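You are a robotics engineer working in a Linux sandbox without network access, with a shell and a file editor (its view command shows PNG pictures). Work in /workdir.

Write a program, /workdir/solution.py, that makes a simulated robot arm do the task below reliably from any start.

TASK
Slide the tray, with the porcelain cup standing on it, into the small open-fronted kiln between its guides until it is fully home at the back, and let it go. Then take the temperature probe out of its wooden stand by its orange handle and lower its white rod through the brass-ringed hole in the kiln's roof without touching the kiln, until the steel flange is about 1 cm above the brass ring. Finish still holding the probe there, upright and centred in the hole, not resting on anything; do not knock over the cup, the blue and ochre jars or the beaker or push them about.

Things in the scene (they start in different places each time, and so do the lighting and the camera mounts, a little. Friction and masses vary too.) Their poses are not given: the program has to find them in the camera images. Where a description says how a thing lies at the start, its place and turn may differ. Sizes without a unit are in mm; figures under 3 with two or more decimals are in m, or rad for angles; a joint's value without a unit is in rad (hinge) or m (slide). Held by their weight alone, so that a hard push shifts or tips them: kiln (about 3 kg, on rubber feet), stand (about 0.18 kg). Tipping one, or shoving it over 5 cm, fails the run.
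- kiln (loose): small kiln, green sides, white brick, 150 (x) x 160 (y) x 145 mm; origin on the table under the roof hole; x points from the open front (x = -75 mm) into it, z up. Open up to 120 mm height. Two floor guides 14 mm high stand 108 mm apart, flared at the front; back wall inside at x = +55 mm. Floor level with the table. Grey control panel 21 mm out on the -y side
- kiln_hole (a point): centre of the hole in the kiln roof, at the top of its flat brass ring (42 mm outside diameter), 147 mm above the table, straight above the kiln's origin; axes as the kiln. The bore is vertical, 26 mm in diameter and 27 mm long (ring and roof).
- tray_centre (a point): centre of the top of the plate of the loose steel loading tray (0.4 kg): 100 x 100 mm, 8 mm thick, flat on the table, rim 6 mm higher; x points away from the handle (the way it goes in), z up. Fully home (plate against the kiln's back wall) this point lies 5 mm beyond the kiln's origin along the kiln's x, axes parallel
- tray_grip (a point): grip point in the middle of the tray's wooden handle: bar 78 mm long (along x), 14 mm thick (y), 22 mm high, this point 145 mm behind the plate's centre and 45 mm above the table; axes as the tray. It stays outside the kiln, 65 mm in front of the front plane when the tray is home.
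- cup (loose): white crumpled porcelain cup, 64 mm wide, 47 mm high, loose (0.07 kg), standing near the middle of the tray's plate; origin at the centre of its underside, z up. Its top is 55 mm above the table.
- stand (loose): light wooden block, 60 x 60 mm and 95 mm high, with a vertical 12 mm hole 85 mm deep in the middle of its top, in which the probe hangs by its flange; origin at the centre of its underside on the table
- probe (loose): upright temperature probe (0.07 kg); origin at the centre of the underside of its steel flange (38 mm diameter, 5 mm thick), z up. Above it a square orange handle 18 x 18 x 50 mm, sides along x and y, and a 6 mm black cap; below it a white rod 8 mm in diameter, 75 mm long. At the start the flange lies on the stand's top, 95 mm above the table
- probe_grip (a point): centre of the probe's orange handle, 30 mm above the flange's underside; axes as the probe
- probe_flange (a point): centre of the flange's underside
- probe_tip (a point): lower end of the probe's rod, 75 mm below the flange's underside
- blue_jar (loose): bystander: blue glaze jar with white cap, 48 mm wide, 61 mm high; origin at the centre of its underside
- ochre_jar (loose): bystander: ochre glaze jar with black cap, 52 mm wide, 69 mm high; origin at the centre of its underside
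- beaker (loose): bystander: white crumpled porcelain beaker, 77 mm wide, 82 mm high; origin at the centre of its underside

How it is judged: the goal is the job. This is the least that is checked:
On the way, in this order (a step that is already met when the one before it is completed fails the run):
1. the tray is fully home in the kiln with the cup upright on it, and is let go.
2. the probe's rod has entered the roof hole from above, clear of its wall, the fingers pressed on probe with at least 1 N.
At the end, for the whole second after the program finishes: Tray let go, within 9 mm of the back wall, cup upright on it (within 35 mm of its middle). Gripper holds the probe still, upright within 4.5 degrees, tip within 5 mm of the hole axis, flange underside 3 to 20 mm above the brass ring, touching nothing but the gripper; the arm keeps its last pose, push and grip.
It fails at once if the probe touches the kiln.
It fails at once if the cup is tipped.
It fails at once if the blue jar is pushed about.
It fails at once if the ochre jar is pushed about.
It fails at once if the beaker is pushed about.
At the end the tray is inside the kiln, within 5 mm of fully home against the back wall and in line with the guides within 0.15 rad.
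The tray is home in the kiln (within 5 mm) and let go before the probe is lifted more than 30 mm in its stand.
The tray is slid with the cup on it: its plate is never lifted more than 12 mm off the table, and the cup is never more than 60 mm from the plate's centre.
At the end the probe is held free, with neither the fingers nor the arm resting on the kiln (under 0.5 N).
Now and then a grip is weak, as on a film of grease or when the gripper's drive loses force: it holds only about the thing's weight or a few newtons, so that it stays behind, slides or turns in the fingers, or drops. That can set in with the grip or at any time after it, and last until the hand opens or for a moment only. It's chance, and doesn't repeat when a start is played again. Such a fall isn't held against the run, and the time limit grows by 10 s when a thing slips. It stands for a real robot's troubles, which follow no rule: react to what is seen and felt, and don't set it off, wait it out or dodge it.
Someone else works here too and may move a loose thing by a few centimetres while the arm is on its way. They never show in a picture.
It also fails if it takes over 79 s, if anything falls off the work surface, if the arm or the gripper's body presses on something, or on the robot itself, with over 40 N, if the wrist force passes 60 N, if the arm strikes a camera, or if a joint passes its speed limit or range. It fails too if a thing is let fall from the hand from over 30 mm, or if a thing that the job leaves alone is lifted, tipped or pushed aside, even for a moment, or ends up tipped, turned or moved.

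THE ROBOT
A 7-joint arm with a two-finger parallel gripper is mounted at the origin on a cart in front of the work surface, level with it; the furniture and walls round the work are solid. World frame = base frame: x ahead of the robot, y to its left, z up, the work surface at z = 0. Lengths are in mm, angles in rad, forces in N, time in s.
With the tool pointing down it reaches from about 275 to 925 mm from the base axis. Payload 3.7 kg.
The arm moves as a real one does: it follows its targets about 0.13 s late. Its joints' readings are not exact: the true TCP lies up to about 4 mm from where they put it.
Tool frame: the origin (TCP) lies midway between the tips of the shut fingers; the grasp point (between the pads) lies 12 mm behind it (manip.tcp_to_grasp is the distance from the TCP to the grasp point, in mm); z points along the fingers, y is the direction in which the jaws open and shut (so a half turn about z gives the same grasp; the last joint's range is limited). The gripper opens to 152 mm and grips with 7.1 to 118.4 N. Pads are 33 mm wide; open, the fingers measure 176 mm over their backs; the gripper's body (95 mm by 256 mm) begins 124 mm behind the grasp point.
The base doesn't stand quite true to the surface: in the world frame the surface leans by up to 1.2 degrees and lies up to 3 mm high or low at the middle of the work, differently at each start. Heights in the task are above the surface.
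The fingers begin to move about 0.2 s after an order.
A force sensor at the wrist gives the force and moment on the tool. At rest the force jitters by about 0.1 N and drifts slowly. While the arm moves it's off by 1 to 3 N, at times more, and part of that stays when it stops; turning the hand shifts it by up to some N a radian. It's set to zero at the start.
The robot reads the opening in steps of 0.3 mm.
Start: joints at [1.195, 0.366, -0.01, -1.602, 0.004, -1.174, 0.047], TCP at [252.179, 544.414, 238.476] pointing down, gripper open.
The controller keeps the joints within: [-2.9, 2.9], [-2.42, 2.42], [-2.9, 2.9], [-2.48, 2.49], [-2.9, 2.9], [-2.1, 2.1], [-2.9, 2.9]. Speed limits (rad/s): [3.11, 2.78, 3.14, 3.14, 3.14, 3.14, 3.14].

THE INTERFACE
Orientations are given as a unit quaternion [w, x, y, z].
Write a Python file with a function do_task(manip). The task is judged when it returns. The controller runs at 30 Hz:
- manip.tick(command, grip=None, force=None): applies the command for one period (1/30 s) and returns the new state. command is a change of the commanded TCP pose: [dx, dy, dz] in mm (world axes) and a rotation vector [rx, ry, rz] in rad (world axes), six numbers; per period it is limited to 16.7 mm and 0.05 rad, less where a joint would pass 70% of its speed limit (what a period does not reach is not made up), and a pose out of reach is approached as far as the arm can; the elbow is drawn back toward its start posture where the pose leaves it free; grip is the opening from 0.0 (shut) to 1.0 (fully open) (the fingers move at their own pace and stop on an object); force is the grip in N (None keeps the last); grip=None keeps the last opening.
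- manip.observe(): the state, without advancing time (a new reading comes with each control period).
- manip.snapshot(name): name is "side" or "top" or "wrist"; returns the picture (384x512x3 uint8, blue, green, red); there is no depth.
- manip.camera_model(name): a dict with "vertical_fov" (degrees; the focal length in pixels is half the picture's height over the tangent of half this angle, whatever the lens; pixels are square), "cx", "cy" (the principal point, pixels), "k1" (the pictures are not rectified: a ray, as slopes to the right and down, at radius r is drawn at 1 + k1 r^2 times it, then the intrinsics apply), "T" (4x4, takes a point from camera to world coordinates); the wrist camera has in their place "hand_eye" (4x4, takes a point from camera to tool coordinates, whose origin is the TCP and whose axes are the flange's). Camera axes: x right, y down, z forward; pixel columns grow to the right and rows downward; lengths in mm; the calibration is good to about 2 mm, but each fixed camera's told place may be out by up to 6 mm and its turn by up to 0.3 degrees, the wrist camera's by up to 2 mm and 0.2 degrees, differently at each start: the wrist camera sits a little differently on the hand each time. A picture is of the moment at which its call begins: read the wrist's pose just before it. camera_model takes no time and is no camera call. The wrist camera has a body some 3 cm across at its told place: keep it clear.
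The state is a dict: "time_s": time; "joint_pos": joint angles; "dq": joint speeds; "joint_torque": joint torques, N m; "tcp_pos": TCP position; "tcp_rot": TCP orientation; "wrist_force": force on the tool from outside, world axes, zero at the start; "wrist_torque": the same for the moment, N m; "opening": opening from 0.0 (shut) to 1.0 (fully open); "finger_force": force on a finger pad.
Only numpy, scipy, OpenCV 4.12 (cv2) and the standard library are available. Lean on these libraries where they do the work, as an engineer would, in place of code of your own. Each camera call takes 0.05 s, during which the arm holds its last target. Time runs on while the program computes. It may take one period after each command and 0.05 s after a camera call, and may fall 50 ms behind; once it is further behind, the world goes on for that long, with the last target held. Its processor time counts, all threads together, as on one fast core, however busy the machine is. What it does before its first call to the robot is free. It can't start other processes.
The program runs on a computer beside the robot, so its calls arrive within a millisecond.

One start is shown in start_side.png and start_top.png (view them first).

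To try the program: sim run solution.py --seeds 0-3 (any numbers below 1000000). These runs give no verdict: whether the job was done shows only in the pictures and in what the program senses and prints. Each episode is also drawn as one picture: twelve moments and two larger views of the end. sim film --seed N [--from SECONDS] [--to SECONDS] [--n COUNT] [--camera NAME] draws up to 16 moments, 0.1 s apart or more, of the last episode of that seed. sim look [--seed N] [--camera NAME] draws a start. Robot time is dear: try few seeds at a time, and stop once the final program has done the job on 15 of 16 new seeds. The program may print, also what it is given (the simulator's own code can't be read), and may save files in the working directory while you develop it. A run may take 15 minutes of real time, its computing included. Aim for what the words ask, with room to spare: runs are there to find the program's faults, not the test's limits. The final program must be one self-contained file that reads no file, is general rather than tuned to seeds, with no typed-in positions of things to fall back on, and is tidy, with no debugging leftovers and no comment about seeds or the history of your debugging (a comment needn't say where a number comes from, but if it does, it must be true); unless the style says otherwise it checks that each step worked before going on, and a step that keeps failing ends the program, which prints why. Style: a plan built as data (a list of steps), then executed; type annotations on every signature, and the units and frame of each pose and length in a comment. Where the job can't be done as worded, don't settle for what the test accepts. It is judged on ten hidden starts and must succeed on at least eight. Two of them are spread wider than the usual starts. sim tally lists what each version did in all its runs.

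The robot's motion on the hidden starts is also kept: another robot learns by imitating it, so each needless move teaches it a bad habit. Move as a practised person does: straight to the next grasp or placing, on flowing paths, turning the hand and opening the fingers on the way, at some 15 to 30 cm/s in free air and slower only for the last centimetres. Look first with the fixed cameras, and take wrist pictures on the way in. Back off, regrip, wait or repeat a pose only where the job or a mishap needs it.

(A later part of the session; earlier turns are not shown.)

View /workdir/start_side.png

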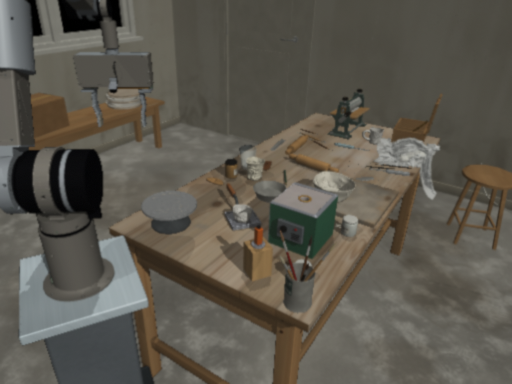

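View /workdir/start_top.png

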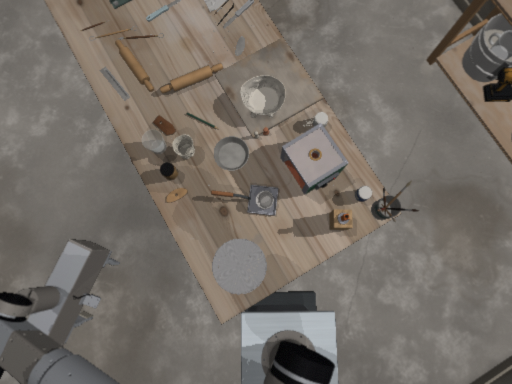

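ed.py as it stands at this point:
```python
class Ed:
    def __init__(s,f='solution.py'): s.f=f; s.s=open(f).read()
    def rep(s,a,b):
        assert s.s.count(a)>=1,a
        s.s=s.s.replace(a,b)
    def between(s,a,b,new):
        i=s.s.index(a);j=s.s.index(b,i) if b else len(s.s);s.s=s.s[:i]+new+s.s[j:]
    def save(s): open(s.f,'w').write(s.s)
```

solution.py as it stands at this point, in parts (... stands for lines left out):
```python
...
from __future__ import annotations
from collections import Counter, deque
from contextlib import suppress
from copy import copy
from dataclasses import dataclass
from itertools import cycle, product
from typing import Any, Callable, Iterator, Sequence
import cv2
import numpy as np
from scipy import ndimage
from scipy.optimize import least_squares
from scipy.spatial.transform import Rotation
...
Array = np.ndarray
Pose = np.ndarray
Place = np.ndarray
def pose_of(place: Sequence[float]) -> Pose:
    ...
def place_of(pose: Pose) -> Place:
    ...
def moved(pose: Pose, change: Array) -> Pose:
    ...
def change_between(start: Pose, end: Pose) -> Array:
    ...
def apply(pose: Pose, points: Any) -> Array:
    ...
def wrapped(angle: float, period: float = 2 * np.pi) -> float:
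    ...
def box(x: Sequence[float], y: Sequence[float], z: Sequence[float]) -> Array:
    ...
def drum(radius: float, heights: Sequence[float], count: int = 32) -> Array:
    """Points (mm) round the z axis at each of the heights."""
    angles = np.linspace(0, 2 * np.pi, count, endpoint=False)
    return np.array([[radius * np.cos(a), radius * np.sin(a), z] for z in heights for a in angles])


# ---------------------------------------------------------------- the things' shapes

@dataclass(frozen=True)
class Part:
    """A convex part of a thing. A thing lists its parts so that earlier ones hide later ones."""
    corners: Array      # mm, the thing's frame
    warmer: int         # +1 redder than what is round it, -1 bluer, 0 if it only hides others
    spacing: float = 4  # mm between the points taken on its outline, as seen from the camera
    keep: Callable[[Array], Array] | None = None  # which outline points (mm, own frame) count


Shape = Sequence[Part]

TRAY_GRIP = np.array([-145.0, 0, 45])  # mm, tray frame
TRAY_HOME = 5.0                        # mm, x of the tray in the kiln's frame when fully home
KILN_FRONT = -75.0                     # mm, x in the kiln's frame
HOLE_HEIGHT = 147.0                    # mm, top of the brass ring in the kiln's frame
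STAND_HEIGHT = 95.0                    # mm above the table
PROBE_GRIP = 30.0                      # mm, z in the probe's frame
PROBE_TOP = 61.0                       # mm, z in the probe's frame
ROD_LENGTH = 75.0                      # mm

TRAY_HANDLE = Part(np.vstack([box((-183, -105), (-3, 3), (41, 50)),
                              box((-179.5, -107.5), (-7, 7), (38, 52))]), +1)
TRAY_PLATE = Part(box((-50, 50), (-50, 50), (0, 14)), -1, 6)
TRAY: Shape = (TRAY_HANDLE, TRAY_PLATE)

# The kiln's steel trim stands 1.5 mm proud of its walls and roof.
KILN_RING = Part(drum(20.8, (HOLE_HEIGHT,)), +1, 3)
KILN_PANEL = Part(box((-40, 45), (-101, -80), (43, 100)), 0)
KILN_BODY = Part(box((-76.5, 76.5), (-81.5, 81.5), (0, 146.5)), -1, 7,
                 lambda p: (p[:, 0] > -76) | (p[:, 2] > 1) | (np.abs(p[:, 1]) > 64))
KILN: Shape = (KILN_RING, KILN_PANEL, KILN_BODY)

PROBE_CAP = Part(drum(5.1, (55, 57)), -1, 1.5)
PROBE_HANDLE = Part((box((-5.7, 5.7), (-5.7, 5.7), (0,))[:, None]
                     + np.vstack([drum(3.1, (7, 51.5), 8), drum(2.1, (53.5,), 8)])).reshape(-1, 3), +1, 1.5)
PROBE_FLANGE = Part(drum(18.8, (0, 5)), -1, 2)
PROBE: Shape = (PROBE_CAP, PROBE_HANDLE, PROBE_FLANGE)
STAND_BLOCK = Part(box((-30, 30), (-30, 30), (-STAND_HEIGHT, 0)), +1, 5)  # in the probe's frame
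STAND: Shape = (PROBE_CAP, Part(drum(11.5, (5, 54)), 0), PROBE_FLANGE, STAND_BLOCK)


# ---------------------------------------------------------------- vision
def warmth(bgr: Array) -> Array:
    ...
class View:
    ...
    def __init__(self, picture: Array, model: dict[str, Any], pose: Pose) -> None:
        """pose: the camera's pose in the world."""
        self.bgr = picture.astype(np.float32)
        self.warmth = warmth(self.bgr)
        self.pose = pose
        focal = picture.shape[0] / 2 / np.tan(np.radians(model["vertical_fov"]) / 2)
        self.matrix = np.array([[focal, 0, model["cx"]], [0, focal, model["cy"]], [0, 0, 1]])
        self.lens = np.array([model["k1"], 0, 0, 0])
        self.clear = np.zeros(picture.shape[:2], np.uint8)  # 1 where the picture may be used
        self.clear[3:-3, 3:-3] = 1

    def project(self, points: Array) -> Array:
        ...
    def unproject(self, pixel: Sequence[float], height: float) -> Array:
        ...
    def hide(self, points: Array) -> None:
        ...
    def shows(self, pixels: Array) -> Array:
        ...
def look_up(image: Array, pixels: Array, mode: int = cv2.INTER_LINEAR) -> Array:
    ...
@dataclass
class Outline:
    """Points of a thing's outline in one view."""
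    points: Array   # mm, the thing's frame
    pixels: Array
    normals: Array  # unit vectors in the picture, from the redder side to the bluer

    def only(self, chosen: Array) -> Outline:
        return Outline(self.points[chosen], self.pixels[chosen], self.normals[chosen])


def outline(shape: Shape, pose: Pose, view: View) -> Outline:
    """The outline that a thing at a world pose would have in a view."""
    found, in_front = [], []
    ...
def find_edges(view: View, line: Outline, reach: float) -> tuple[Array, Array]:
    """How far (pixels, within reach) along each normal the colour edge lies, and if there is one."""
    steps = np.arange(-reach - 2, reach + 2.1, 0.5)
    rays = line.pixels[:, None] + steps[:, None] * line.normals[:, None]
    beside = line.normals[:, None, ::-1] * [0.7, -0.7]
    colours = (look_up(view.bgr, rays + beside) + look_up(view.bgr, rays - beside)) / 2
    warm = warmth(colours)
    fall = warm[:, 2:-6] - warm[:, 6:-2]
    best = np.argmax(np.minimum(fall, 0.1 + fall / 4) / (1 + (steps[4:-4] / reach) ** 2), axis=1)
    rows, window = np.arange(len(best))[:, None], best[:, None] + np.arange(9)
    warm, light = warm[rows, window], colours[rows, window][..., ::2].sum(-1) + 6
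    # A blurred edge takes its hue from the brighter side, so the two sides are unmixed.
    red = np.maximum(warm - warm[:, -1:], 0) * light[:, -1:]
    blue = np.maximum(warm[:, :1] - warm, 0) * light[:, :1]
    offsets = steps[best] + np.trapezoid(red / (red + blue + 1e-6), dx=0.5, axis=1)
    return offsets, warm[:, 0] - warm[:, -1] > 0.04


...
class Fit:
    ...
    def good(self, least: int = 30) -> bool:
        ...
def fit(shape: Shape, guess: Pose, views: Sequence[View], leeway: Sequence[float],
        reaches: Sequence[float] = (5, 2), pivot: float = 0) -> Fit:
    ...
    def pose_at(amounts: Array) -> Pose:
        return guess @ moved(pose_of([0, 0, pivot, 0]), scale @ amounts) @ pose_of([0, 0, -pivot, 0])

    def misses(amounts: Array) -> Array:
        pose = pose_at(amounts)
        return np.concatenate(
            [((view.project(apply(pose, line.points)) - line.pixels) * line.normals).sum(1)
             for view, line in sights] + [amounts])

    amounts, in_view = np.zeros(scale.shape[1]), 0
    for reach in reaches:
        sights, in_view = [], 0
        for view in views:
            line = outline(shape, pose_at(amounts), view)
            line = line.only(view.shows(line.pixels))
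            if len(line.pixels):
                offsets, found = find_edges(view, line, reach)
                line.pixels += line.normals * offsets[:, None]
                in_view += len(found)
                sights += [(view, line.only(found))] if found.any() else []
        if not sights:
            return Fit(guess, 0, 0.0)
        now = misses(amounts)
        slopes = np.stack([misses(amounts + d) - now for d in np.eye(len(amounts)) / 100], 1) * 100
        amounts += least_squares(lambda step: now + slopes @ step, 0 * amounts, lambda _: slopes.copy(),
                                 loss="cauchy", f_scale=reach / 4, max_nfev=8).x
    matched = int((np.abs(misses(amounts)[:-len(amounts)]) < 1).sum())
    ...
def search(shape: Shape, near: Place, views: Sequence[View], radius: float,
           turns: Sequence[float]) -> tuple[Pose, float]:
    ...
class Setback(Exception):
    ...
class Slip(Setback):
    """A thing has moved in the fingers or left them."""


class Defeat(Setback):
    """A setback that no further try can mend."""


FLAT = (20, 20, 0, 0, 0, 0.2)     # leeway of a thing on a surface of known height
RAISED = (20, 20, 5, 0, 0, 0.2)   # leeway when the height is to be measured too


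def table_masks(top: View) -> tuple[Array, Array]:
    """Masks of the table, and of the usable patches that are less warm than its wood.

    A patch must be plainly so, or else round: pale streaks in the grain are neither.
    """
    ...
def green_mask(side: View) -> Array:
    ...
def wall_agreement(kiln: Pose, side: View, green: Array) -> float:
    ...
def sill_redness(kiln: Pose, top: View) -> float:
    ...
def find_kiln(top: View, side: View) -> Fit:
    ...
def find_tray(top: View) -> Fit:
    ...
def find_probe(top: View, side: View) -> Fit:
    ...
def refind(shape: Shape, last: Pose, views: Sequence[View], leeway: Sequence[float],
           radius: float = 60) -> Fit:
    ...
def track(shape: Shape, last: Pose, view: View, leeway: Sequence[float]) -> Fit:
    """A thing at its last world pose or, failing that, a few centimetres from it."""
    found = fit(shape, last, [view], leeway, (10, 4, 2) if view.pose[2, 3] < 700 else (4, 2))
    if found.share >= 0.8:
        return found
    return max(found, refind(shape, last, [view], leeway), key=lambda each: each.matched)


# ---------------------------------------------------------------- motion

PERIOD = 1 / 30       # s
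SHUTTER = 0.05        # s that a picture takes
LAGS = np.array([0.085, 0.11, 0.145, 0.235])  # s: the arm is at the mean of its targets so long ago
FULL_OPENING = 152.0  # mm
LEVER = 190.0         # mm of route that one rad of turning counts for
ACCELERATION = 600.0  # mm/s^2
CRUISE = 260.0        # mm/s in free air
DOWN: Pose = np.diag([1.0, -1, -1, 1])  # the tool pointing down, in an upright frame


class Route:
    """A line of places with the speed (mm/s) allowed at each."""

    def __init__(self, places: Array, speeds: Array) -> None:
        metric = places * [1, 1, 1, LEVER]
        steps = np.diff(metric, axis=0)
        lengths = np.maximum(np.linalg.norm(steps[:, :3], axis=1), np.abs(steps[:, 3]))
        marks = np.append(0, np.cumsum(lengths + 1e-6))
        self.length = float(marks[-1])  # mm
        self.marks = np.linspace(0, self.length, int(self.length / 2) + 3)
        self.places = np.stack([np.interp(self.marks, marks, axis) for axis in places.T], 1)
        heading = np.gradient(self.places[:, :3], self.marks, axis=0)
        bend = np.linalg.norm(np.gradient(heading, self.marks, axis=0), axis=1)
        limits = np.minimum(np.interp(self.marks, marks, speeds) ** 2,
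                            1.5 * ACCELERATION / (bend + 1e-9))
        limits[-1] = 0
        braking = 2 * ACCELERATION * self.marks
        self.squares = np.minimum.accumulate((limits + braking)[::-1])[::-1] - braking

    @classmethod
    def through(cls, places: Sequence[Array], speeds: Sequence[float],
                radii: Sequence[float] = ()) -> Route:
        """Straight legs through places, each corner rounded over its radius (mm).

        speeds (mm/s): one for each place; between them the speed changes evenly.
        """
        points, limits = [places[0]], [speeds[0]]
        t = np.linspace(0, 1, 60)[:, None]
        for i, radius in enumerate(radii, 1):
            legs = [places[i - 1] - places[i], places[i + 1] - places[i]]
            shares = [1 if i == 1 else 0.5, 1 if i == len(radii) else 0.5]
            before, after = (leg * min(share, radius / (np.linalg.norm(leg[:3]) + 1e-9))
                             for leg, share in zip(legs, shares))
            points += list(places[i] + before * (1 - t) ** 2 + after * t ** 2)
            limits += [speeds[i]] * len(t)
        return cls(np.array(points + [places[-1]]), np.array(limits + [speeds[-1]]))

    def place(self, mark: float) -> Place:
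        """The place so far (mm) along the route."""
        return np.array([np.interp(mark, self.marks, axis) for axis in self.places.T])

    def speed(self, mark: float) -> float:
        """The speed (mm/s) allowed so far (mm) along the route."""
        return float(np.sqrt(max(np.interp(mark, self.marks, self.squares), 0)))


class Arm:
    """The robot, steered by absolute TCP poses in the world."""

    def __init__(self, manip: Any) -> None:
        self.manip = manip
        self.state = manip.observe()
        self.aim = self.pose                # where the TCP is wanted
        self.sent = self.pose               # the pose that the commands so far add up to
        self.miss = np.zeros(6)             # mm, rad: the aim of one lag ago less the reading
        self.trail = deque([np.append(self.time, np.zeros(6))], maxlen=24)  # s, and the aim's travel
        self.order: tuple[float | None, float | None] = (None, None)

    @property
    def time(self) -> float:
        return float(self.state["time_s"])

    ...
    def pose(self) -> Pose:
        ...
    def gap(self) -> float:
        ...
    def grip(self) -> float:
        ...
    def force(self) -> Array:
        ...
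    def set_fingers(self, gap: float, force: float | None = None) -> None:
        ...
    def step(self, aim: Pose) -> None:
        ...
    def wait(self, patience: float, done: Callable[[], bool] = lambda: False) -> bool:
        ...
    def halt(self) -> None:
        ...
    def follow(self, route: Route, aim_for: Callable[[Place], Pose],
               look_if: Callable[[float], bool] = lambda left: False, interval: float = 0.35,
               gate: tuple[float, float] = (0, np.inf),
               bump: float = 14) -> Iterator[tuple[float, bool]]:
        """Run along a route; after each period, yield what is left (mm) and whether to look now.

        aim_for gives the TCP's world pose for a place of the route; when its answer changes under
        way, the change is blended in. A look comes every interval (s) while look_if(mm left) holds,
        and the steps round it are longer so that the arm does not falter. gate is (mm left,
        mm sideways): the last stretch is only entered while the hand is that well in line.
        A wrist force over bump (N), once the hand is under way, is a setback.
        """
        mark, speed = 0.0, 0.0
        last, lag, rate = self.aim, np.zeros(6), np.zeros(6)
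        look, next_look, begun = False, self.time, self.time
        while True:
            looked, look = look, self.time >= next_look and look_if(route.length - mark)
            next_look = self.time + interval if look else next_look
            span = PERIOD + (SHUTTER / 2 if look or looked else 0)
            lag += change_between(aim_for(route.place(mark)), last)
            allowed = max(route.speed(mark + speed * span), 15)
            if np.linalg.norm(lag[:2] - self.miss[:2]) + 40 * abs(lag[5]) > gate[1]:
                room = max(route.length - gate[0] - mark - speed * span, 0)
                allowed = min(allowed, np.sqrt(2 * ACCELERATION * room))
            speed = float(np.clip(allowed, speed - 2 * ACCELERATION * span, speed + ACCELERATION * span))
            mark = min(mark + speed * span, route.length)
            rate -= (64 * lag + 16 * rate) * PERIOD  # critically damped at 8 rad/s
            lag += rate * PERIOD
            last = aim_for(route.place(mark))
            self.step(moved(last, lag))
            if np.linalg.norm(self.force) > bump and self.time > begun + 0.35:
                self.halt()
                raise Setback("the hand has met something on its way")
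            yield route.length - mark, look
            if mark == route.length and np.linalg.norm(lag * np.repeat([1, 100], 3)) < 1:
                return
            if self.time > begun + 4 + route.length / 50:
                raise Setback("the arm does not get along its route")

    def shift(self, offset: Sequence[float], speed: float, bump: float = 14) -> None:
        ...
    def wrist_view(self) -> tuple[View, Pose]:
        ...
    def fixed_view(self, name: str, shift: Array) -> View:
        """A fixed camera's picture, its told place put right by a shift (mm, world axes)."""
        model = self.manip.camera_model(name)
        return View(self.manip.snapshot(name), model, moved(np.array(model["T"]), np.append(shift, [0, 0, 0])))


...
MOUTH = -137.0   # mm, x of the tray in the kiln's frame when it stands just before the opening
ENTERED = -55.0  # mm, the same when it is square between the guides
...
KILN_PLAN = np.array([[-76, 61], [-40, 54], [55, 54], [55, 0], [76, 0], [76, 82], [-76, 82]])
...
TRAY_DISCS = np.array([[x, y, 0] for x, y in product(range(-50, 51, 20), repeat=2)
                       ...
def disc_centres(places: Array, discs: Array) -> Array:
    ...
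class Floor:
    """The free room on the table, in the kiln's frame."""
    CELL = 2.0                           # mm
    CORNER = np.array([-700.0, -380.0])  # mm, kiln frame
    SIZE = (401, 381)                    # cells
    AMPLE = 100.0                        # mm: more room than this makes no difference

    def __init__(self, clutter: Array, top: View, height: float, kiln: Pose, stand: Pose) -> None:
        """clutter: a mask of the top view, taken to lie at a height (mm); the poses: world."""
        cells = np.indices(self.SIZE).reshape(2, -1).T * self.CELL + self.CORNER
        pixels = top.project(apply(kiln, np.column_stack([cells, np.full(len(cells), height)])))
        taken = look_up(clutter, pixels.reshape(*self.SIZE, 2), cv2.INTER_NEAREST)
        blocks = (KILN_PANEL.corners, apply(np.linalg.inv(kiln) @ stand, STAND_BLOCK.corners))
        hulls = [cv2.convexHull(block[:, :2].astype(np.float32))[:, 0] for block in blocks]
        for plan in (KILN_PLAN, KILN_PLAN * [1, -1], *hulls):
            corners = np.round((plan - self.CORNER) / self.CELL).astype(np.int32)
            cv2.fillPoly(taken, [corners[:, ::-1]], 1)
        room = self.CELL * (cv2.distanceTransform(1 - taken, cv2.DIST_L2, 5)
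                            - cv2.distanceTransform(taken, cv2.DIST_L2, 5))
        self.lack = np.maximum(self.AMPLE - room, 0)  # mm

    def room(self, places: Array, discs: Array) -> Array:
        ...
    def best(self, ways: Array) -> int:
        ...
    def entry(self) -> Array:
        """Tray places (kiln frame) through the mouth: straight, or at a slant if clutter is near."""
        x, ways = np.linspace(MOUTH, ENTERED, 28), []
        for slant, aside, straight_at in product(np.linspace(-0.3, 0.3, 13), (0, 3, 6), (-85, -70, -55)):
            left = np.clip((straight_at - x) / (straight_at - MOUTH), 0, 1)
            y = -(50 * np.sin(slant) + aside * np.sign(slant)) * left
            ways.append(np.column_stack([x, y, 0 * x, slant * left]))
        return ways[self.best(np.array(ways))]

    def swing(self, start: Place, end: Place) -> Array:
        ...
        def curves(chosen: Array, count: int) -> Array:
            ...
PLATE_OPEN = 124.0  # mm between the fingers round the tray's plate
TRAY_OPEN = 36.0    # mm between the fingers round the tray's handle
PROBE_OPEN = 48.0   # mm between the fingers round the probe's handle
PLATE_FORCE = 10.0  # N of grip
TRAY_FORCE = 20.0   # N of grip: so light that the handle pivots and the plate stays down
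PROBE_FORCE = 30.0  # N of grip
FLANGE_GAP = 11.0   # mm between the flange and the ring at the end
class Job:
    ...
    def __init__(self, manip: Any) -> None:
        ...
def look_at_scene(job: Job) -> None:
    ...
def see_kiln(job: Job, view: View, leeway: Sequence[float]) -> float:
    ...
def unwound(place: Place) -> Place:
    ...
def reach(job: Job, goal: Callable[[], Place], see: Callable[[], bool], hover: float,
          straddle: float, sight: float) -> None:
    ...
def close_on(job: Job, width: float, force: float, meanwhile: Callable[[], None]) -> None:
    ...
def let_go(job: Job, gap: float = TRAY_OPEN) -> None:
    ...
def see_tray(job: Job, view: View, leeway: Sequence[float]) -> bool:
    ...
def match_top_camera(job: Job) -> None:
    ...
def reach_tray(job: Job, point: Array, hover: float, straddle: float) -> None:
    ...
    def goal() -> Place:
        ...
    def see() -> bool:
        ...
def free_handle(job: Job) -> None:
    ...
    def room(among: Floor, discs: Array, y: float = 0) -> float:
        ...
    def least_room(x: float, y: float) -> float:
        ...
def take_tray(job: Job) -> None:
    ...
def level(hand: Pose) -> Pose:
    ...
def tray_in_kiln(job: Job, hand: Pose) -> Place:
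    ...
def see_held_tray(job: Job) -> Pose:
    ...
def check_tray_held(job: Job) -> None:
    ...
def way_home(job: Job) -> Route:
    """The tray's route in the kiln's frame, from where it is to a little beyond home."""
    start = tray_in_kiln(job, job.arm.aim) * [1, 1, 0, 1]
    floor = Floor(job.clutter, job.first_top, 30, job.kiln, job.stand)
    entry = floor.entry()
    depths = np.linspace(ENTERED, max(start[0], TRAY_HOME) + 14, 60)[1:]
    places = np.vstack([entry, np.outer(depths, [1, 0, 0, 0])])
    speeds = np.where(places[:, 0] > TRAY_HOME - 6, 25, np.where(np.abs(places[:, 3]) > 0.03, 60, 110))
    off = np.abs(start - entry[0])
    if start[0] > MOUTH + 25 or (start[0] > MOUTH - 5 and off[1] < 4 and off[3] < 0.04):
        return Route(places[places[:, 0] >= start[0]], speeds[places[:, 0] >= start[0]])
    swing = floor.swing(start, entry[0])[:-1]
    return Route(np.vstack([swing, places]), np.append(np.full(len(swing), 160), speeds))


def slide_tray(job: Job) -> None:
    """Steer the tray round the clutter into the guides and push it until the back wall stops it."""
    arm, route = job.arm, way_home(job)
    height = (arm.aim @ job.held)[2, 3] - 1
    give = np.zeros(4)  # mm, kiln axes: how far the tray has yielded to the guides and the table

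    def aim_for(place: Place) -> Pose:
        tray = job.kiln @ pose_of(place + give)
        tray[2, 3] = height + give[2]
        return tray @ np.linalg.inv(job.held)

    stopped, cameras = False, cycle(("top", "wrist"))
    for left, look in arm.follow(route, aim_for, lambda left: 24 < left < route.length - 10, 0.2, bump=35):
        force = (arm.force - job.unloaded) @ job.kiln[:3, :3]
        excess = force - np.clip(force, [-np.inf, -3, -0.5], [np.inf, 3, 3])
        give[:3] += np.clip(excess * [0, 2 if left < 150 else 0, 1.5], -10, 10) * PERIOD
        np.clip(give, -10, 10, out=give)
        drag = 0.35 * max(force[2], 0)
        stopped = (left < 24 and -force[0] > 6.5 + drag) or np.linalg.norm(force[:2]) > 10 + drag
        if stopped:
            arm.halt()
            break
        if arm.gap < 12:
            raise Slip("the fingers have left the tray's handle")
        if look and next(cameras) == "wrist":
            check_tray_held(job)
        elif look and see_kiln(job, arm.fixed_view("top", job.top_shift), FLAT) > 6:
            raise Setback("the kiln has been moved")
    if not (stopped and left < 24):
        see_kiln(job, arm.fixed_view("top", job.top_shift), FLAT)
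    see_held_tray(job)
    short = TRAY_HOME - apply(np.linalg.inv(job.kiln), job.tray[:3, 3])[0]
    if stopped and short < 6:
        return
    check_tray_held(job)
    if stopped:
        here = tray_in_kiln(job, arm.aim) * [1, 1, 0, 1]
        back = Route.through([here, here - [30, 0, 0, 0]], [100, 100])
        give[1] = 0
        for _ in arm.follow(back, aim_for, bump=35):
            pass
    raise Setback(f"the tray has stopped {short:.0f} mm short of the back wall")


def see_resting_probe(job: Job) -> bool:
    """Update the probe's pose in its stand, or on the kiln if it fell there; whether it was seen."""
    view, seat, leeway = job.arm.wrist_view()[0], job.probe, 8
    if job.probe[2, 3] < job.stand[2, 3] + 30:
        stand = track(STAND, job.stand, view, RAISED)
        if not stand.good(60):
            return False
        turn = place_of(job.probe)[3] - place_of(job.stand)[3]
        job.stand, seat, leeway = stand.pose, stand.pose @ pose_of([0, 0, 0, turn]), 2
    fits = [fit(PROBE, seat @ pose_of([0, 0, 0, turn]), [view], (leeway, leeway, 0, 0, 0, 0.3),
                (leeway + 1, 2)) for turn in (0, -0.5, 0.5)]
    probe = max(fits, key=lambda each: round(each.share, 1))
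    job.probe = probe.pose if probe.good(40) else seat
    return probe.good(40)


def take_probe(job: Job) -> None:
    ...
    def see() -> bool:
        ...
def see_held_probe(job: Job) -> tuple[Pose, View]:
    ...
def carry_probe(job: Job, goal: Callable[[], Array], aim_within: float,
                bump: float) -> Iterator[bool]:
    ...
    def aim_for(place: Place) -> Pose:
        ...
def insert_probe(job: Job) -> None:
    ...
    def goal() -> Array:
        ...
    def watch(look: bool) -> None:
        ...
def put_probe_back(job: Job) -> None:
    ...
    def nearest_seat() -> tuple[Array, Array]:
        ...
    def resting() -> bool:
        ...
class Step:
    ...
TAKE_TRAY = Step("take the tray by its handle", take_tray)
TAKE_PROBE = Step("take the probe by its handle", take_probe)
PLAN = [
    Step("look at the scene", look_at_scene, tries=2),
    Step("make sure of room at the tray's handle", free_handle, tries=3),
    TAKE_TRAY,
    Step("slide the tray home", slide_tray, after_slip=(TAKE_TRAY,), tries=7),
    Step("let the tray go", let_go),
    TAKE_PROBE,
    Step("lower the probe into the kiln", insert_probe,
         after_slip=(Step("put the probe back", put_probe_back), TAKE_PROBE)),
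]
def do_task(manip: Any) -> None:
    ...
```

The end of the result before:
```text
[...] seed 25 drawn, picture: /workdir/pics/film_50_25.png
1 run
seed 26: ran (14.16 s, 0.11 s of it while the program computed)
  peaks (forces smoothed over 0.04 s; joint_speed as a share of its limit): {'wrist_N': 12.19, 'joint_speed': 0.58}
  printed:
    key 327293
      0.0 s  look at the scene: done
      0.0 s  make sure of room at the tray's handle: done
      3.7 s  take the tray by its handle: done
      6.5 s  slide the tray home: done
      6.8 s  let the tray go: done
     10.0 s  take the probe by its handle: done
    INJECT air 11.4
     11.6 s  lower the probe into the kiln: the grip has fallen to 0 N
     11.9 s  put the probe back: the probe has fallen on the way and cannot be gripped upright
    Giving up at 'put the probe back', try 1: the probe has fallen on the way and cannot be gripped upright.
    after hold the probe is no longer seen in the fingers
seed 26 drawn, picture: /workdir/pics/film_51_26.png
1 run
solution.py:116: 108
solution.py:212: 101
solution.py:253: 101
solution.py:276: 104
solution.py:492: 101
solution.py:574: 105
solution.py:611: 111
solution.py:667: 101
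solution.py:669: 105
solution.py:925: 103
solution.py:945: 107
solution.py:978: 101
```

```bash
cd /workdir && python - <<'E'
from ed import *
e=Ed()
e.between('PROBE_HANDLE = Part(','PROBE_FLANGE =','''PROBE_EDGE = np.vstack([drum(3.1, (7, 51.5), 8), drum(2.1, (53.5,), 8)])  # mm: a rounded edge
PROBE_HANDLE = Part(np.vstack([PROBE_EDGE + at for at in box((-5.7, 5.7), (-5.7, 5.7), (0,))]),
                    +1, 1.5)
''')
e.rep('"""How far (pixels, within reach) along each normal the colour edge lies, and if there is one."""','"""How far (pixels, within reach) along each normal a colour edge lies, and if there is one."""')
e.rep('''        return guess @ moved(pose_of([0, 0, pivot, 0]), scale @ amounts) @ pose_of([0, 0, -pivot, 0])''','''        centre = moved(pose_of([0, 0, pivot, 0]), scale @ amounts)
        return guess @ centre @ pose_of([0, 0, -pivot, 0])''')
e.rep('''        amounts += least_squares(lambda step: now + slopes @ step, 0 * amounts, lambda _: slopes.copy(),
                                 loss="cauchy", f_scale=reach / 4, max_nfev=8).x''','''        amounts += least_squares(lambda step: now + slopes @ step, 0 * amounts,
                                 lambda _: slopes.copy(), loss="cauchy", f_scale=reach / 4,
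                                 max_nfev=8).x''')
e.rep("maxlen=24)  # s, and the aim's travel","maxlen=24)  # s, aim's travel")
e.rep('''        self.order: tuple[float | None, float | None] = (None, None)''','''        self.order: tuple[float | None, float | None] = (None, None)  # opening (0 to 1), grip (N)''')
e.rep('''            speed = float(np.clip(allowed, speed - 2 * ACCELERATION * span, speed + ACCELERATION * span))''','''            speed += float(np.clip(allowed - speed, -2 * ACCELERATION * span, ACCELERATION * span))''')
e.rep('''        return View(self.manip.snapshot(name), model, moved(np.array(model["T"]), np.append(shift, [0, 0, 0])))''','''        return View(self.manip.snapshot(name), model, pose_of([*shift, 0]) @ np.array(model["T"]))''')
e.rep('''        for slant, aside, straight_at in product(np.linspace(-0.3, 0.3, 13), (0, 3, 6), (-85, -70, -55)):''','''        slants = np.linspace(-0.3, 0.3, 13)  # rad
        for slant, aside, straight_at in product(slants, (0, 3, 6), (-85, -70, -55)):''')
e.rep('''    speeds = np.where(places[:, 0] > TRAY_HOME - 6, 25, np.where(np.abs(places[:, 3]) > 0.03, 60, 110))''','''    speeds = np.select([places[:, 0] > TRAY_HOME - 6, np.abs(places[:, 3]) > 0.03], [25, 60], 110)''')
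e.rep('''    for left, look in arm.follow(route, aim_for, lambda left: 24 < left < route.length - 10, 0.2, bump=35):
        force = (arm.force - job.unloaded) @ job.kiln[:3, :3]
''','''    for left, look in arm.follow(route, aim_for, lambda left: 24 < left < route.length - 10, 0.2,
                                 bump=35):
        force = (arm.force - job.unloaded) @ job.kiln[:3, :3]  # N, kiln axes
''')
e.rep('''        drag = 0.35 * max(force[2], 0)
''','''        drag = 0.35 * max(force[2], 0)  # N of friction from pressing on the table
''')
e.rep('"""Update the probe\'s pose in its stand, or on the kiln if it fell there; whether it was seen."""','"""Update the probe\'s pose in its stand, or in the kiln if it fell there; whether seen."""')
e.rep('''    def time(self) -> float:
''','''    def time(self) -> float:
        """The robot's clock (s)."""
''')
e.rep('''    def only(self, chosen: Array) -> Outline:
''','''    def only(self, chosen: Array | slice) -> Outline:
        """The chosen points of the outline."""
''')
e.rep('''FLAT = (20, 20, 0, 0, 0, 0.2)     # leeway of a thing on a surface of known height
RAISED = (20, 20, 5, 0, 0, 0.2)   # leeway when the height is to be measured too
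''','''# Leeways for fit: mm along and rad about the thing's own axes.
FLAT = (20, 20, 0, 0, 0, 0.2)    # on a surface of known height
RAISED = (20, 20, 5, 0, 0, 0.2)  # the height is to be measured too
''')
e.rep('''    height = (arm.aim @ job.held)[2, 3] - 1
''','''    height = (arm.aim @ job.held)[2, 3] - 1  # mm, world
''')
e.rep('''        self.lens = np.array([model["k1"], 0, 0, 0])''','''        self.lens = np.array([model["k1"], 0, 0, 0])''')
e.save()
E
awk 'length>100{print FILENAME":"FNR": "length}' solution.py; sed -n '/^# -* the steps/,$p' solution.py; python -m pyflakes solution.py
```

```text
solution.py:673: 101
# ---------------------------------------------------------------- the steps

PLATE_OPEN = 124.0  # mm between the fingers round the tray's plate
TRAY_OPEN = 36.0    # mm between the fingers round the tray's handle
PROBE_OPEN = 48.0   # mm between the fingers round the probe's handle
PLATE_FORCE = 10.0  # N of grip
TRAY_FORCE = 20.0   # N of grip: so light that the handle pivots and the plate stays down
PROBE_FORCE = 30.0  # N of grip
FLANGE_GAP = 11.0   # mm between the flange and the ring at the end


class Job:
    """The arm and what is known of the scene; poses are in the world unless noted."""
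    tray: Pose
    kiln: Pose
    probe: Pose
    stand: Pose      # the probe's frame when it hangs in the stand, turned as the stand is
    held: Pose       # the thing in the fingers, in the tool frame
    first_top: View
    clutter: Array   # mask of first_top's pixels that show things to keep clear of
    unloaded: Array  # N, world axes: the wrist force just before the last grasp

    def __init__(self, manip: Any) -> None:
        self.arm = Arm(manip)
        self.top_shift = np.zeros(3)  # mm, world axes: makes the top camera agree with the wrist's


def look_at_scene(job: Job) -> None:
    """Find the tray, the kiln, the probe and the clutter with the fixed cameras."""
    top, side = (job.arm.fixed_view(name, np.zeros(3)) for name in ("top", "side"))
    found = {"tray": find_tray(top), "kiln": find_kiln(top, side), "probe": find_probe(top, side)}
    for name, sighting in found.items():
        if sighting.share < 0.5:
            raise Setback(f"the {name} is not recognised in the fixed cameras' pictures")
    job.tray, job.kiln, job.probe = (sighting.pose for sighting in found.values())
    job.stand, job.first_top = job.probe, top
    top.hide(apply(job.tray, box((-60, 60), (-60, 60), (0, 14))))
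    top.hide(apply(job.tray, box((-110, 0), (-12, 12), (0, 55))))
    top.hide(apply(job.kiln, box((-85, 85), (-105, 90), (0, 147))))
    top.hide(apply(job.stand, STAND_BLOCK.corners))
    job.clutter = np.bitwise_and(*table_masks(top))


def see_kiln(job: Job, view: View, leeway: Sequence[float]) -> float:
    """Update the kiln's pose if a view shows it; gives how far (mm) its mouth is from before."""
    found, mouth = track(KILN, job.kiln, view, leeway), [KILN_FRONT, 0, 0]
    if not found.good():
        return 0.0
    shift = apply(found.pose, mouth) - apply(job.kiln, mouth)
    job.kiln = found.pose
    return float(np.linalg.norm(shift[:2]))


def unwound(place: Place) -> Place:
    """A place of the hand, its yaw taken as the last joint's range has it: near its bearing."""
    bearing = np.arctan2(place[1], place[0])
    return np.append(place[:3], bearing + wrapped(place[3] - bearing))


def reach(job: Job, goal: Callable[[], Place], see: Callable[[], bool], hover: float,
          straddle: float, sight: float) -> None:
    """Bring the open hand down on a thing, looking at it over the last stretch (sight, mm).

    goal gives the TCP's place at the grasp and see updates it. The hand passes over at hover (mm
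    above the goal) and is beside the thing for the last straddle (mm) of its way.
    """
    arm = job.arm
    seen = np.linalg.norm(arm.aim[:3, 3] - goal()[:3]) < hover and see()
    start, end = unwound(place_of(arm.aim)) - unwound(goal()), np.zeros(4)
    above = np.array([0, 0, hover, 0])
    along, across, _ = np.abs(start[:3] @ arm.aim[:3, :3])
    if along < 40 and across < 10 and abs(start[3]) < 0.2:
        route = Route.through([start, end], [110, 110])
    elif start[2] >= hover:
        route = Route.through([start, above, end], [CRUISE, 220, 110], [hover - straddle])
    else:
        route = Route.through([start, start * [1, 1, 0, 1] + above, above, end],
                              [CRUISE, CRUISE, 220, 110],
                              [0.45 * (hover - start[2]), hover - straddle])
    for left, look in arm.follow(route, lambda place: pose_of(goal() + place) @ DOWN,
                                 lambda left: 10 < left < sight, 0.28, (straddle, 8)):
        if look:
            before, seen = goal(), see() or seen
            if left < straddle and np.linalg.norm((goal() - before)[:2]) > 10:
                raise Setback("it has been moved")
        if not seen and left < straddle + 15:
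            arm.shift([0, 0, goal()[2] + hover + 20 - arm.aim[2, 3]], 150)
            raise Setback("the wrist camera does not see it where it should be")


def close_on(job: Job, width: float, force: float, meanwhile: Callable[[], None]) -> None:
    """Shut the fingers on a thing of a width (mm) with a force (N), doing something as they go."""
    arm = job.arm
    arm.set_fingers(0, force)
    arm.wait(0.09)
    meanwhile()
    job.unloaded = arm.force
    arm.wait(0.8, lambda: arm.gap < width + 4 and arm.grip > 2 or arm.gap < width - 8)
    arm.step(arm.aim)
    if not width - 3 < arm.gap < width + 4:
        raise Setback(f"the fingers stopped {arm.gap:.0f} mm apart, not {width:.0f} mm")


def let_go(job: Job, gap: float = TRAY_OPEN) -> None:
    """Set the fingers to a gap (mm) and wait until they are off what they held."""
    arm = job.arm
    arm.set_fingers(gap)
    if not arm.wait(1.2, lambda: arm.gap > gap - 16 and arm.grip < 1):
        raise Setback("the fingers do not open")


def see_tray(job: Job, view: View, leeway: Sequence[float]) -> bool:
    """Update the tray's pose from a wrist view; whether it was seen."""
    view.hide(apply(job.kiln, box((-81, 78), (-83, 83), (118, 148))))
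    found = track(TRAY, job.tray, view, leeway)
    if found.good(15):
        job.tray = found.pose
    return found.good(15)


def match_top_camera(job: Job) -> None:
    """Put the top camera right by the tray as the wrist camera sees it, and see the kiln anew."""
    top = job.arm.fixed_view("top", job.top_shift)
    if not job.top_shift.any():
        plate = refind((TRAY_PLATE,), job.tray, [top], FLAT, 20)
        if plate.share < 0.7:
            top_as_taken = copy(job.first_top)
            top_as_taken.clear = top.clear
            plate = refind(TRAY, job.tray, [top_as_taken], FLAT, 16)
        if plate.good():
            job.top_shift = job.tray[:3, 3] - plate.pose[:3, 3]
            shift = pose_of([*job.top_shift, 0])
            top.pose, job.first_top.pose = shift @ top.pose, shift @ job.first_top.pose
            shift[2, 3] = job.tray[2, 3]
            job.kiln, job.stand, job.probe = shift @ job.kiln, shift @ job.stand, shift @ job.probe
    see_kiln(job, top, FLAT)


def reach_tray(job: Job, point: Array, hover: float, straddle: float) -> None:
    """Bring the TCP to a point (mm, tray frame), the jaws across the tray; the rest as in reach."""
    def goal() -> Place:
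        return np.append(apply(job.tray, point), place_of(job.tray)[3])

    def see() -> bool:
        return see_tray(job, job.arm.wrist_view()[0], FLAT if job.top_shift.any() else RAISED)

    reach(job, goal, see, hover, straddle, 160)


def free_handle(job: Job) -> None:
    """If clutter leaves the fingers no room at the handle, slide the tray aside by its plate."""
    arm, floor = job.arm, Floor(job.clutter, job.first_top, 75, job.kiln, job.stand)
    at_handle = box((-158, -145, -132), (0,), (37,))  # the open fingers as discs of the tray

    def room(among: Floor, discs: Array, y: float = 0) -> float:
        """Room (mm) round discs of the tray, were it so far (mm) along its own y axis."""
        tray = np.linalg.inv(job.kiln) @ job.tray @ pose_of([0, y, 0, 0])
        return float(among.room(place_of(tray), discs))

    def least_room(x: float, y: float) -> float:
        """Room (mm) to grip the plate at x and slide it by y (mm, tray frame)."""
        fingers = box((x - 10, x + 10), (-70, 70), (20,))
        body = box((x,), (-90, -45, 0, 45, 90), (58,))
        return min(room(floor, at_handle, y), room(floor, TRAY_DISCS, y), room(floor, fingers),
                   room(floor, fingers, y), room(tall, body), room(tall, body, y))

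    if room(floor, at_handle) >= 0:
        return
    tall = Floor(0 * job.clutter, job.first_top, 0, job.kiln, job.stand)
    x, y = max(product((0, 25, -25), (-30, 30, -50, 50)), key=lambda way: min(least_room(*way), 14))
    if least_room(x, y) < 0:
        raise Defeat("there is no room for the fingers at the tray's handle or at its plate")
    let_go(job, PLATE_OPEN)
    reach_tray(job, np.array([x, 0, 7.5]), 130, 70)
    close_on(job, 100, PLATE_FORCE, lambda: match_top_camera(job))
    arm.shift(job.tray[:3, 1] * y, 90, 30)
    let_go(job, PLATE_OPEN)
    arm.shift([0, 0, 70], 200)
    job.tray = job.tray @ pose_of([0, y, 0, 0])
    if not see_tray(job, arm.wrist_view()[0], FLAT) or room(floor, at_handle) < 0:
        raise Setback("the handle is still crowded")


def take_tray(job: Job) -> None:
    """Come down on the tray's handle, with the wrist camera on the plate's side, and grip it."""
    arm = job.arm
    let_go(job)
    low = arm.aim[2, 3] < 120
    if low:
        see_kiln(job, arm.fixed_view("top", job.top_shift), FLAT)
    reach_tray(job, TRAY_GRIP + [0, 0, 3 - arm.manip.tcp_to_grasp], 55 if low else 130, 34)
    close_on(job, 14, TRAY_FORCE, lambda: match_top_camera(job))
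    job.held = np.linalg.inv(level(arm.pose)) @ job.tray
    job.held = see_held_tray(job)
    if abs(apply(job.held, TRAY_GRIP)[0]) > 20:
        raise Setback("the fingers are too near the handle's end")


def level(hand: Pose) -> Pose:
    """A TCP pose in the world, set to point straight down."""
    return pose_of(place_of(hand)) @ DOWN


def tray_in_kiln(job: Job, hand: Pose) -> Place:
    """The held tray's place in the kiln's frame for a TCP pose in the world."""
    return place_of(np.linalg.inv(job.kiln) @ level(hand) @ job.held)


def see_held_tray(job: Job) -> Pose:
    """The tray's pose in the levelled tool frame."""
    view, hand = job.arm.wrist_view()
    job.tray = level(hand) @ job.held
    if not see_tray(job, view, (20, 5, 0, 0, 0, 0.05)):
        raise Slip("the tray is no longer seen in the fingers")
    return np.linalg.inv(level(hand)) @ job.tray


def check_tray_held(job: Job) -> None:
    """Look whether the tray is still as it was gripped."""
    slip = change_between(job.held, see_held_tray(job))
    if np.linalg.norm(slip[:2]) > 7 or abs(slip[5]) > 0.06:
        raise Slip("the tray slips in the fingers")


def way_home(job: Job) -> Route:
    """The tray's route in the kiln's frame, from where it is to a little beyond home."""
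    start = tray_in_kiln(job, job.arm.aim) * [1, 1, 0, 1]
    floor = Floor(job.clutter, job.first_top, 30, job.kiln, job.stand)
    entry = floor.entry()
    depths = np.linspace(ENTERED, max(start[0], TRAY_HOME) + 14, 60)[1:]
    places = np.vstack([entry, np.outer(depths, [1, 0, 0, 0])])
    speeds = np.select([places[:, 0] > TRAY_HOME - 6, np.abs(places[:, 3]) > 0.03], [25, 60], 110)
    off = np.abs(start - entry[0])
    if start[0] > MOUTH + 25 or (start[0] > MOUTH - 5 and off[1] < 4 and off[3] < 0.04):
        return Route(places[places[:, 0] >= start[0]], speeds[places[:, 0] >= start[0]])
    swing = floor.swing(start, entry[0])[:-1]
    return Route(np.vstack([swing, places]), np.append(np.full(len(swing), 160), speeds))


def slide_tray(job: Job) -> None:
    """Steer the tray round the clutter into the guides and push it until the back wall stops it."""
    arm, route = job.arm, way_home(job)
    height = (arm.aim @ job.held)[2, 3] - 1  # mm, world
    give = np.zeros(4)  # mm, kiln axes: how far the tray has yielded to the guides and the table

    def aim_for(place: Place) -> Pose:
        tray = job.kiln @ pose_of(place + give)
        tray[2, 3] = height + give[2]
        return tray @ np.linalg.inv(job.held)

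    stopped, cameras = False, cycle(("top", "wrist"))
    for left, look in arm.follow(route, aim_for, lambda left: 24 < left < route.length - 10, 0.2,
                                 bump=35):
        force = (arm.force - job.unloaded) @ job.kiln[:3, :3]  # N, kiln axes
        excess = force - np.clip(force, [-np.inf, -3, -0.5], [np.inf, 3, 3])
        give[:3] += np.clip(excess * [0, 2 if left < 150 else 0, 1.5], -10, 10) * PERIOD
        np.clip(give, -10, 10, out=give)
        drag = 0.35 * max(force[2], 0)  # N of friction from pressing on the table
        stopped = (left < 24 and -force[0] > 6.5 + drag) or np.linalg.norm(force[:2]) > 10 + drag
        if stopped:
            arm.halt()
            break
        if arm.gap < 12:
            raise Slip("the fingers have left the tray's handle")
        if look and next(cameras) == "wrist":
            check_tray_held(job)
        elif look and see_kiln(job, arm.fixed_view("top", job.top_shift), FLAT) > 6:
            raise Setback("the kiln has been moved")
    if not (stopped and left < 24):
        see_kiln(job, arm.fixed_view("top", job.top_shift), FLAT)
    see_held_tray(job)
    short = TRAY_HOME - apply(np.linalg.inv(job.kiln), job.tray[:3, 3])[0]
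    if stopped and short < 6:
        return
    check_tray_held(job)
    if stopped:
        here = tray_in_kiln(job, arm.aim) * [1, 1, 0, 1]
        back = Route.through([here, here - [30, 0, 0, 0]], [100, 100])
        give[1] = 0
        for _ in arm.follow(back, aim_for, bump=35):
            pass
    raise Setback(f"the tray has stopped {short:.0f} mm short of the back wall")


def see_resting_probe(job: Job) -> bool:
    """Update the probe's pose in its stand, or in the kiln if it fell there; whether seen."""
    view, seat, leeway = job.arm.wrist_view()[0], job.probe, 8
    if job.probe[2, 3] < job.stand[2, 3] + 30:
        stand = track(STAND, job.stand, view, RAISED)
        if not stand.good(60):
            return False
        turn = place_of(job.probe)[3] - place_of(job.stand)[3]
        job.stand, seat, leeway = stand.pose, stand.pose @ pose_of([0, 0, 0, turn]), 2
    fits = [fit(PROBE, seat @ pose_of([0, 0, 0, turn]), [view], (leeway, leeway, 0, 0, 0, 0.3),
                (leeway + 1, 2)) for turn in (0, -0.5, 0.5)]
    probe = max(fits, key=lambda each: round(each.share, 1))
    job.probe = probe.pose if probe.good(40) else seat
    return probe.good(40)


def take_probe(job: Job) -> None:
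    """Pass over to the probe, turning the hand to the nearest pair of its handle's faces; grip."""
    arm = job.arm
    grip = PROBE_GRIP - 4 - arm.manip.tcp_to_grasp  # mm, z of the TCP in the probe's frame
    yaw, place = place_of(arm.aim)[3] + 0.2, place_of(job.probe)
    job.probe = pose_of([*place[:3], yaw + wrapped(place[3] - yaw, np.pi / 2)])

    def see() -> bool:
        arm.set_fingers(PROBE_OPEN)
        return see_resting_probe(job)

    let_go(job)
    reach(job, lambda: place_of(job.probe) + [0, 0, grip, 0], see, 100, 52, 190)
    # The arm is stiff and still settling: easing up keeps it from pressing the probe on its stand.
    close_on(job, 18, PROBE_FORCE, lambda: arm.step(pose_of([0, 0, 4.5, 0]) @ arm.aim))
    view, hand = arm.wrist_view()
    found = fit(PROBE, job.probe, [view], (4, 3, 0, 0, 0.02, 0.1))
    if not found.good():
        raise Setback("the probe is not seen in the fingers")
    job.probe, job.held = found.pose, np.linalg.inv(hand) @ found.pose


def see_held_probe(job: Job) -> tuple[Pose, View]:
    """The probe's pose in the tool frame, and the view less the probe."""
    view, hand = job.arm.wrist_view()
    fits = []
    for slid in (0, -10, -20, -30, -40, 10):
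        fits.append(fit(PROBE, hand @ job.held @ pose_of([0, 0, slid, 0]), [view],
                        (0.3, 0.3, 8, 0, 0.1, 0.03), pivot=PROBE_GRIP))
        if fits[-1].share > 0.7:
            break
    found = max(fits, key=lambda each: each.share)
    held = np.linalg.inv(hand) @ found.pose
    if found.matched < 20 or found.share < 0.5 or held[2, 3] > PROBE_TOP:
        raise Slip("the probe is no longer seen in the fingers")
    job.probe = found.pose
    view.hide(apply(job.probe, drum(22, (0, PROBE_TOP))))
    view.hide(apply(job.probe, drum(6, (0, -ROD_LENGTH))))
    return held, view


def carry_probe(job: Job, goal: Callable[[], Array], aim_within: float,
                bump: float) -> Iterator[bool]:
    """Draw the probe up, carry it over and lower it; after each period, yield whether to look.

    goal gives the world point (mm) for the flange. The rod only goes down into the hole while the
    hand is in line within aim_within (mm); a force of bump (N) is a setback.
    """
    arm = job.arm
    start = place_of(arm.aim @ job.held)
    end = np.append(goal(), start[3])
    span = float(np.linalg.norm((end - start)[:2]))
    if span < 12:
        over = np.array([*end[:2], max(start[2], end[2]), end[3]])
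        route = Route.through([start, over, end], [80, 80, 70], [3])
    else:
        clear = job.kiln[2, 3] + HOLE_HEIGHT + ROD_LENGTH + 42  # mm, the flange's height on the way
        up, over = (np.array([*place[:2], clear, place[3]]) for place in (start, end))
        route = Route.through([start, up, over, end], [50, CRUISE, 140, 70],
                              [max(clear - start[2] - ROD_LENGTH - 15, 20), 32])

    def aim_for(place: Place) -> Pose:
        # News of the goal bends the route's far end, not the way out of the first hole.
        share = max(1 - np.linalg.norm((place - end)[:2]) / max(span, 50), 0)
        return pose_of(place + share * np.append(goal() - end[:3], 0)) @ np.linalg.inv(job.held)

    for _, look in arm.follow(route, aim_for, lambda left: 5 < left < route.length - 8, 0.25,
                              (ROD_LENGTH + 2, aim_within), bump):
        if arm.gap < 7:
            raise Slip("the probe has dropped from the fingers")
        yield look


def insert_probe(job: Job) -> None:
    """Carry the probe to the roof hole, lower it through the ring and check how it hangs there."""
    arm, gripped = job.arm, job.held

    def goal() -> Array:
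        return apply(job.kiln, [0, 0, HOLE_HEIGHT + FLANGE_GAP])

    def watch(look: bool) -> None:
        if arm.grip < PROBE_FORCE / 2:
            raise Slip(f"the grip has fallen to {arm.grip:.0f} N")
        if look:
            job.held, view = see_held_probe(job)
            slip = change_between(gripped, job.held)
            if np.linalg.norm(slip[:3]) > 6 or np.linalg.norm(slip[3:5]) > 0.09:
                raise Slip("the probe slips in the fingers")
            if np.linalg.norm((arm.pose[:3, 3] - goal())[:2]) < 160:
                see_kiln(job, view, RAISED)

    for look in carry_probe(job, goal, 4.5, 14):
        watch(look)
    arm.wait(0.6, lambda: np.linalg.norm((arm.aim - arm.pose)[:3, 3]) < 1.2)
    watch(True)
    probe = np.linalg.inv(job.kiln) @ job.probe
    off_axis = np.linalg.norm(apply(probe, [0, 0, -ROD_LENGTH])[:2])
    gap, lean = probe[2, 3] - HOLE_HEIGHT, np.degrees(np.arccos(min(probe[2, 2], 1)))
    report = (f"tip {off_axis:.1f} mm off the axis, flange {gap:.1f} mm above the ring, "
              f"lean {lean:.1f} degrees")
    if off_axis > 3 or abs(gap - FLANGE_GAP) > 3.5 or lean > 2.5:
        raise Setback(report)
    print(f"{arm.time:5.1f} s  {report}")


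def put_probe_back(job: Job) -> None:
    """Hang a slipping probe in its stand again, or note where it fell, to grip it anew."""
    def nearest_seat() -> tuple[Array, Array]:
        """The stand's top or the ring, and the flange's offset from it (both mm, world)."""
        seats = (job.stand[:3, 3], apply(job.kiln, [0, 0, HOLE_HEIGHT]))
        return min(((seat, job.probe[:3, 3] - seat) for seat in seats),
                   key=lambda pair: np.linalg.norm(pair[1][:2]))

    def resting() -> bool:
        job.held, view = see_held_probe(job)
        if np.linalg.norm((job.probe - job.stand)[:2, 3]) < 100:
            found = track((STAND_BLOCK,), job.stand, view, FLAT)
            job.stand = found.pose if found.good(15) else job.stand
        return nearest_seat()[1][2] < 5

    with suppress(Slip):
        if not resting():
            for look in carry_probe(job, lambda: apply(job.stand, [0, 0, 2]), 2, 10):
                if look and resting():
                    break
    seat, offset = nearest_seat()
    if np.linalg.norm(offset[:2]) > 13:
        raise Defeat("the probe has fallen on the way and cannot be gripped upright")
    job.probe = pose_of([*seat, place_of(job.probe)[3]])


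# ---------------------------------------------------------------- the plan

@dataclass(frozen=True)
class Step:
    """One step of the plan. It checks its own result and is tried again after a setback."""
    name: str
    action: Callable[[Job], None]
    after_slip: tuple[Step, ...] = ()  # the steps to do first if the setback was a slip
    tries: int = 5


TAKE_TRAY = Step("take the tray by its handle", take_tray)
TAKE_PROBE = Step("take the probe by its handle", take_probe)
PLAN = [
    Step("look at the scene", look_at_scene, tries=2),
    Step("make sure of room at the tray's handle", free_handle, tries=3),
    TAKE_TRAY,
    Step("slide the tray home", slide_tray, after_slip=(TAKE_TRAY,), tries=7),
    Step("let the tray go", let_go),
    TAKE_PROBE,
    Step("lower the probe into the kiln", insert_probe,
         after_slip=(Step("put the probe back", put_probe_back), TAKE_PROBE)),
]


def do_task(manip: Any) -> None:
    """Work through the plan until it is done or a step keeps failing."""
    job, to_do, setbacks = Job(manip), deque(PLAN), Counter()
    while to_do:
        step = to_do[0]
        try:
            step.action(job)
        except Setback as setback:
            print(f"{job.arm.time:5.1f} s  {step.name}: {setback}")
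            setbacks[step.name] += 1
            if setbacks[step.name] >= step.tries or isinstance(setback, Defeat):
                print(f"Giving up at '{step.name}', try {setbacks[step.name]}: {setback}.")
                return
            if isinstance(setback, Slip):
                to_do.extendleft(reversed(step.after_slip))
        else:
            print(f"{job.arm.time:5.1f} s  {to_do.popleft().name}: done")
```

```bash
cd /workdir && python - <<'E'
from ed import *
e=Ed()
e.rep('''        if arm.gap < 12:
            raise Slip("the fingers have left the tray's handle")''','''        if arm.gap < 12 or arm.grip < TRAY_FORCE / 2:
            raise Slip("the fingers have lost their hold on the handle")''')
e.rep('''    arm, floor = job.arm, Floor(job.clutter, job.first_top, 75, job.kiln, job.stand)
    at_handle = box((-158, -145, -132), (0,), (37,))  # the open fingers as discs of the tray
''','''    arm, floor = job.arm, Floor(job.clutter, job.first_top, job.kiln, job.stand, height=75)
    # The open fingers at the handle as discs (mm, tray frame): high on their backs, and their tips.
    at_handle, tips = (box((-158, -145, -132), (0,), (radius,)) for radius in (37, 28))
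''')
e.rep("tall = Floor(0 * job.clutter, job.first_top, 0, job.kiln, job.stand)","tall = Floor(0 * job.clutter, job.first_top, job.kiln, job.stand, height=0)")
e.rep("floor = Floor(job.clutter, job.first_top, 30, job.kiln, job.stand)","floor = Floor(job.clutter, job.first_top, job.kiln, job.stand, height=30)")
e.rep("top: View, height: float, kiln: Pose, stand: Pose) -> None:","top: View, kiln: Pose, stand: Pose, height: float) -> None:")
e.rep('''    if least_room(x, y) < 0:
        raise Defeat(''','''    if least_room(x, y) < 0:
        if room(floor, tips) >= 0:
            return
        raise Defeat(''')
e.rep("reach_tray(job, np.array([x, 0, 7.5]), 130, 70)","reach_tray(job, np.array([x, 0, 7.5]), hover=130, straddle=70)")
e.rep("arm.shift(job.tray[:3, 1] * y, 90, 30)","arm.shift(job.tray[:3, 1] * y, speed=90, bump=30)")
e.rep("arm.shift([0, 0, 70], 200)","arm.shift([0, 0, 70], speed=200)")
e.rep("arm.aim[2, 3]], 150)","arm.aim[2, 3]], speed=150)")
e.rep("reach(job, goal, see, hover, straddle, 160)","reach(job, goal, see, hover, straddle, sight=160)")
e.rep('''    low = arm.aim[2, 3] < 120
''','''    grip = TRAY_GRIP + [0, 0, 3 - arm.manip.tcp_to_grasp]  # mm, the TCP in the tray's frame
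    low = arm.aim[2, 3] < 120  # mm, world: the hand has been at the tray already
''')
e.rep("reach_tray(job, TRAY_GRIP + [0, 0, 3 - arm.manip.tcp_to_grasp], 55 if low else 130, 34)","reach_tray(job, grip, hover=55 if low else 130, straddle=34)")
e.rep("    reach(job, lambda: place_of(job.probe) + [0, 0, grip, 0], see, 100, 52, 190)","    reach(job, lambda: place_of(job.probe) + [0, 0, grip, 0], see, hover=100, straddle=52,\n          sight=190)")
e.rep("carry_probe(job, goal, 4.5, 14)","carry_probe(job, goal, aim_within=4.5, bump=14)")
e.rep("lambda: apply(job.stand, [0, 0, 2]), 2, 10):","lambda: apply(job.stand, [0, 0, 2]), aim_within=2,\n                                    bump=10):")
e.rep("    along, across, _ = np.abs(start[:3] @ arm.aim[:3, :3])","    along, across, _ = np.abs(start[:3] @ arm.aim[:3, :3])  # mm, tool axes")
e.rep("    above = np.array([0, 0, hover, 0])\n","    above = np.array([0, 0, hover, 0])  # a place taken from the goal, as are start and end\n")
e.rep("    short = TRAY_HOME - apply(np.linalg.inv(job.kiln), job.tray[:3, 3])[0]","    short = TRAY_HOME - apply(np.linalg.inv(job.kiln), job.tray[:3, 3])[0]  # mm along the kiln's x")
e.rep("    for slid in (0, -10, -20, -30, -40, 10):","    for slid in (0, -10, -20, -30, -40, 10):  # mm along the probe's z")
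e.rep("    probe = np.linalg.inv(job.kiln) @ job.probe\n","    probe = np.linalg.inv(job.kiln) @ job.probe  # kiln frame\n")
e.rep("    view, seat, leeway = job.arm.wrist_view()[0], job.probe, 8\n","    view, seat, leeway = job.arm.wrist_view()[0], job.probe, 8  # seat: world pose; leeway: mm\n")
e.rep("    span = float(np.linalg.norm((end - start)[:2]))\n","    span = float(np.linalg.norm((end - start)[:2]))  # mm between the probe's two world places\n")
e.rep("    here = tray_in_kiln(job, arm.aim) * [1, 1, 0, 1]\n","    here = tray_in_kiln(job, arm.aim) * [1, 1, 0, 1]  # kiln frame\n")
e.rep("        if sighting.share < 0.5:","        if sighting.share < 0.5:")
e.rep("    job.stand, job.first_top = job.probe, top\n","    job.stand, job.first_top = job.probe, top\n    # The job's own things, as boxes (mm, each in its frame), are not clutter.\n")
e.save()
E
awk 'length>100{print FNR": "$0}' solution.py; python - <<'E'
import ast,re
s=open('/workdir/solution.py').read();t=ast.parse(s)
for n in ast.walk(t):
    if isinstance(n,ast.FunctionDef):
        if n.returns is None or any(a.annotation is None for a in n.args.args if a.arg not in('self','cls')): print('ann',n.name)
names=[n.name for n in ast.walk(t) if isinstance(n,(ast.FunctionDef,ast.ClassDef))]+[x.id for n in t.body if isinstance(n,ast.Assign) for x in n.targets if isinstance(x,ast.Name)]+[a.name for n in t.body if isinstance(n,ast.ImportFrom) for a in n.names]
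print([n for n in names if len(re.findall(r'\b'+n+r'\b',s))<2])
E
```

```text
673:         """Tray places (kiln frame) through the mouth: straight, or at a slant if clutter is near."""
['do_task', 'annotations']
```

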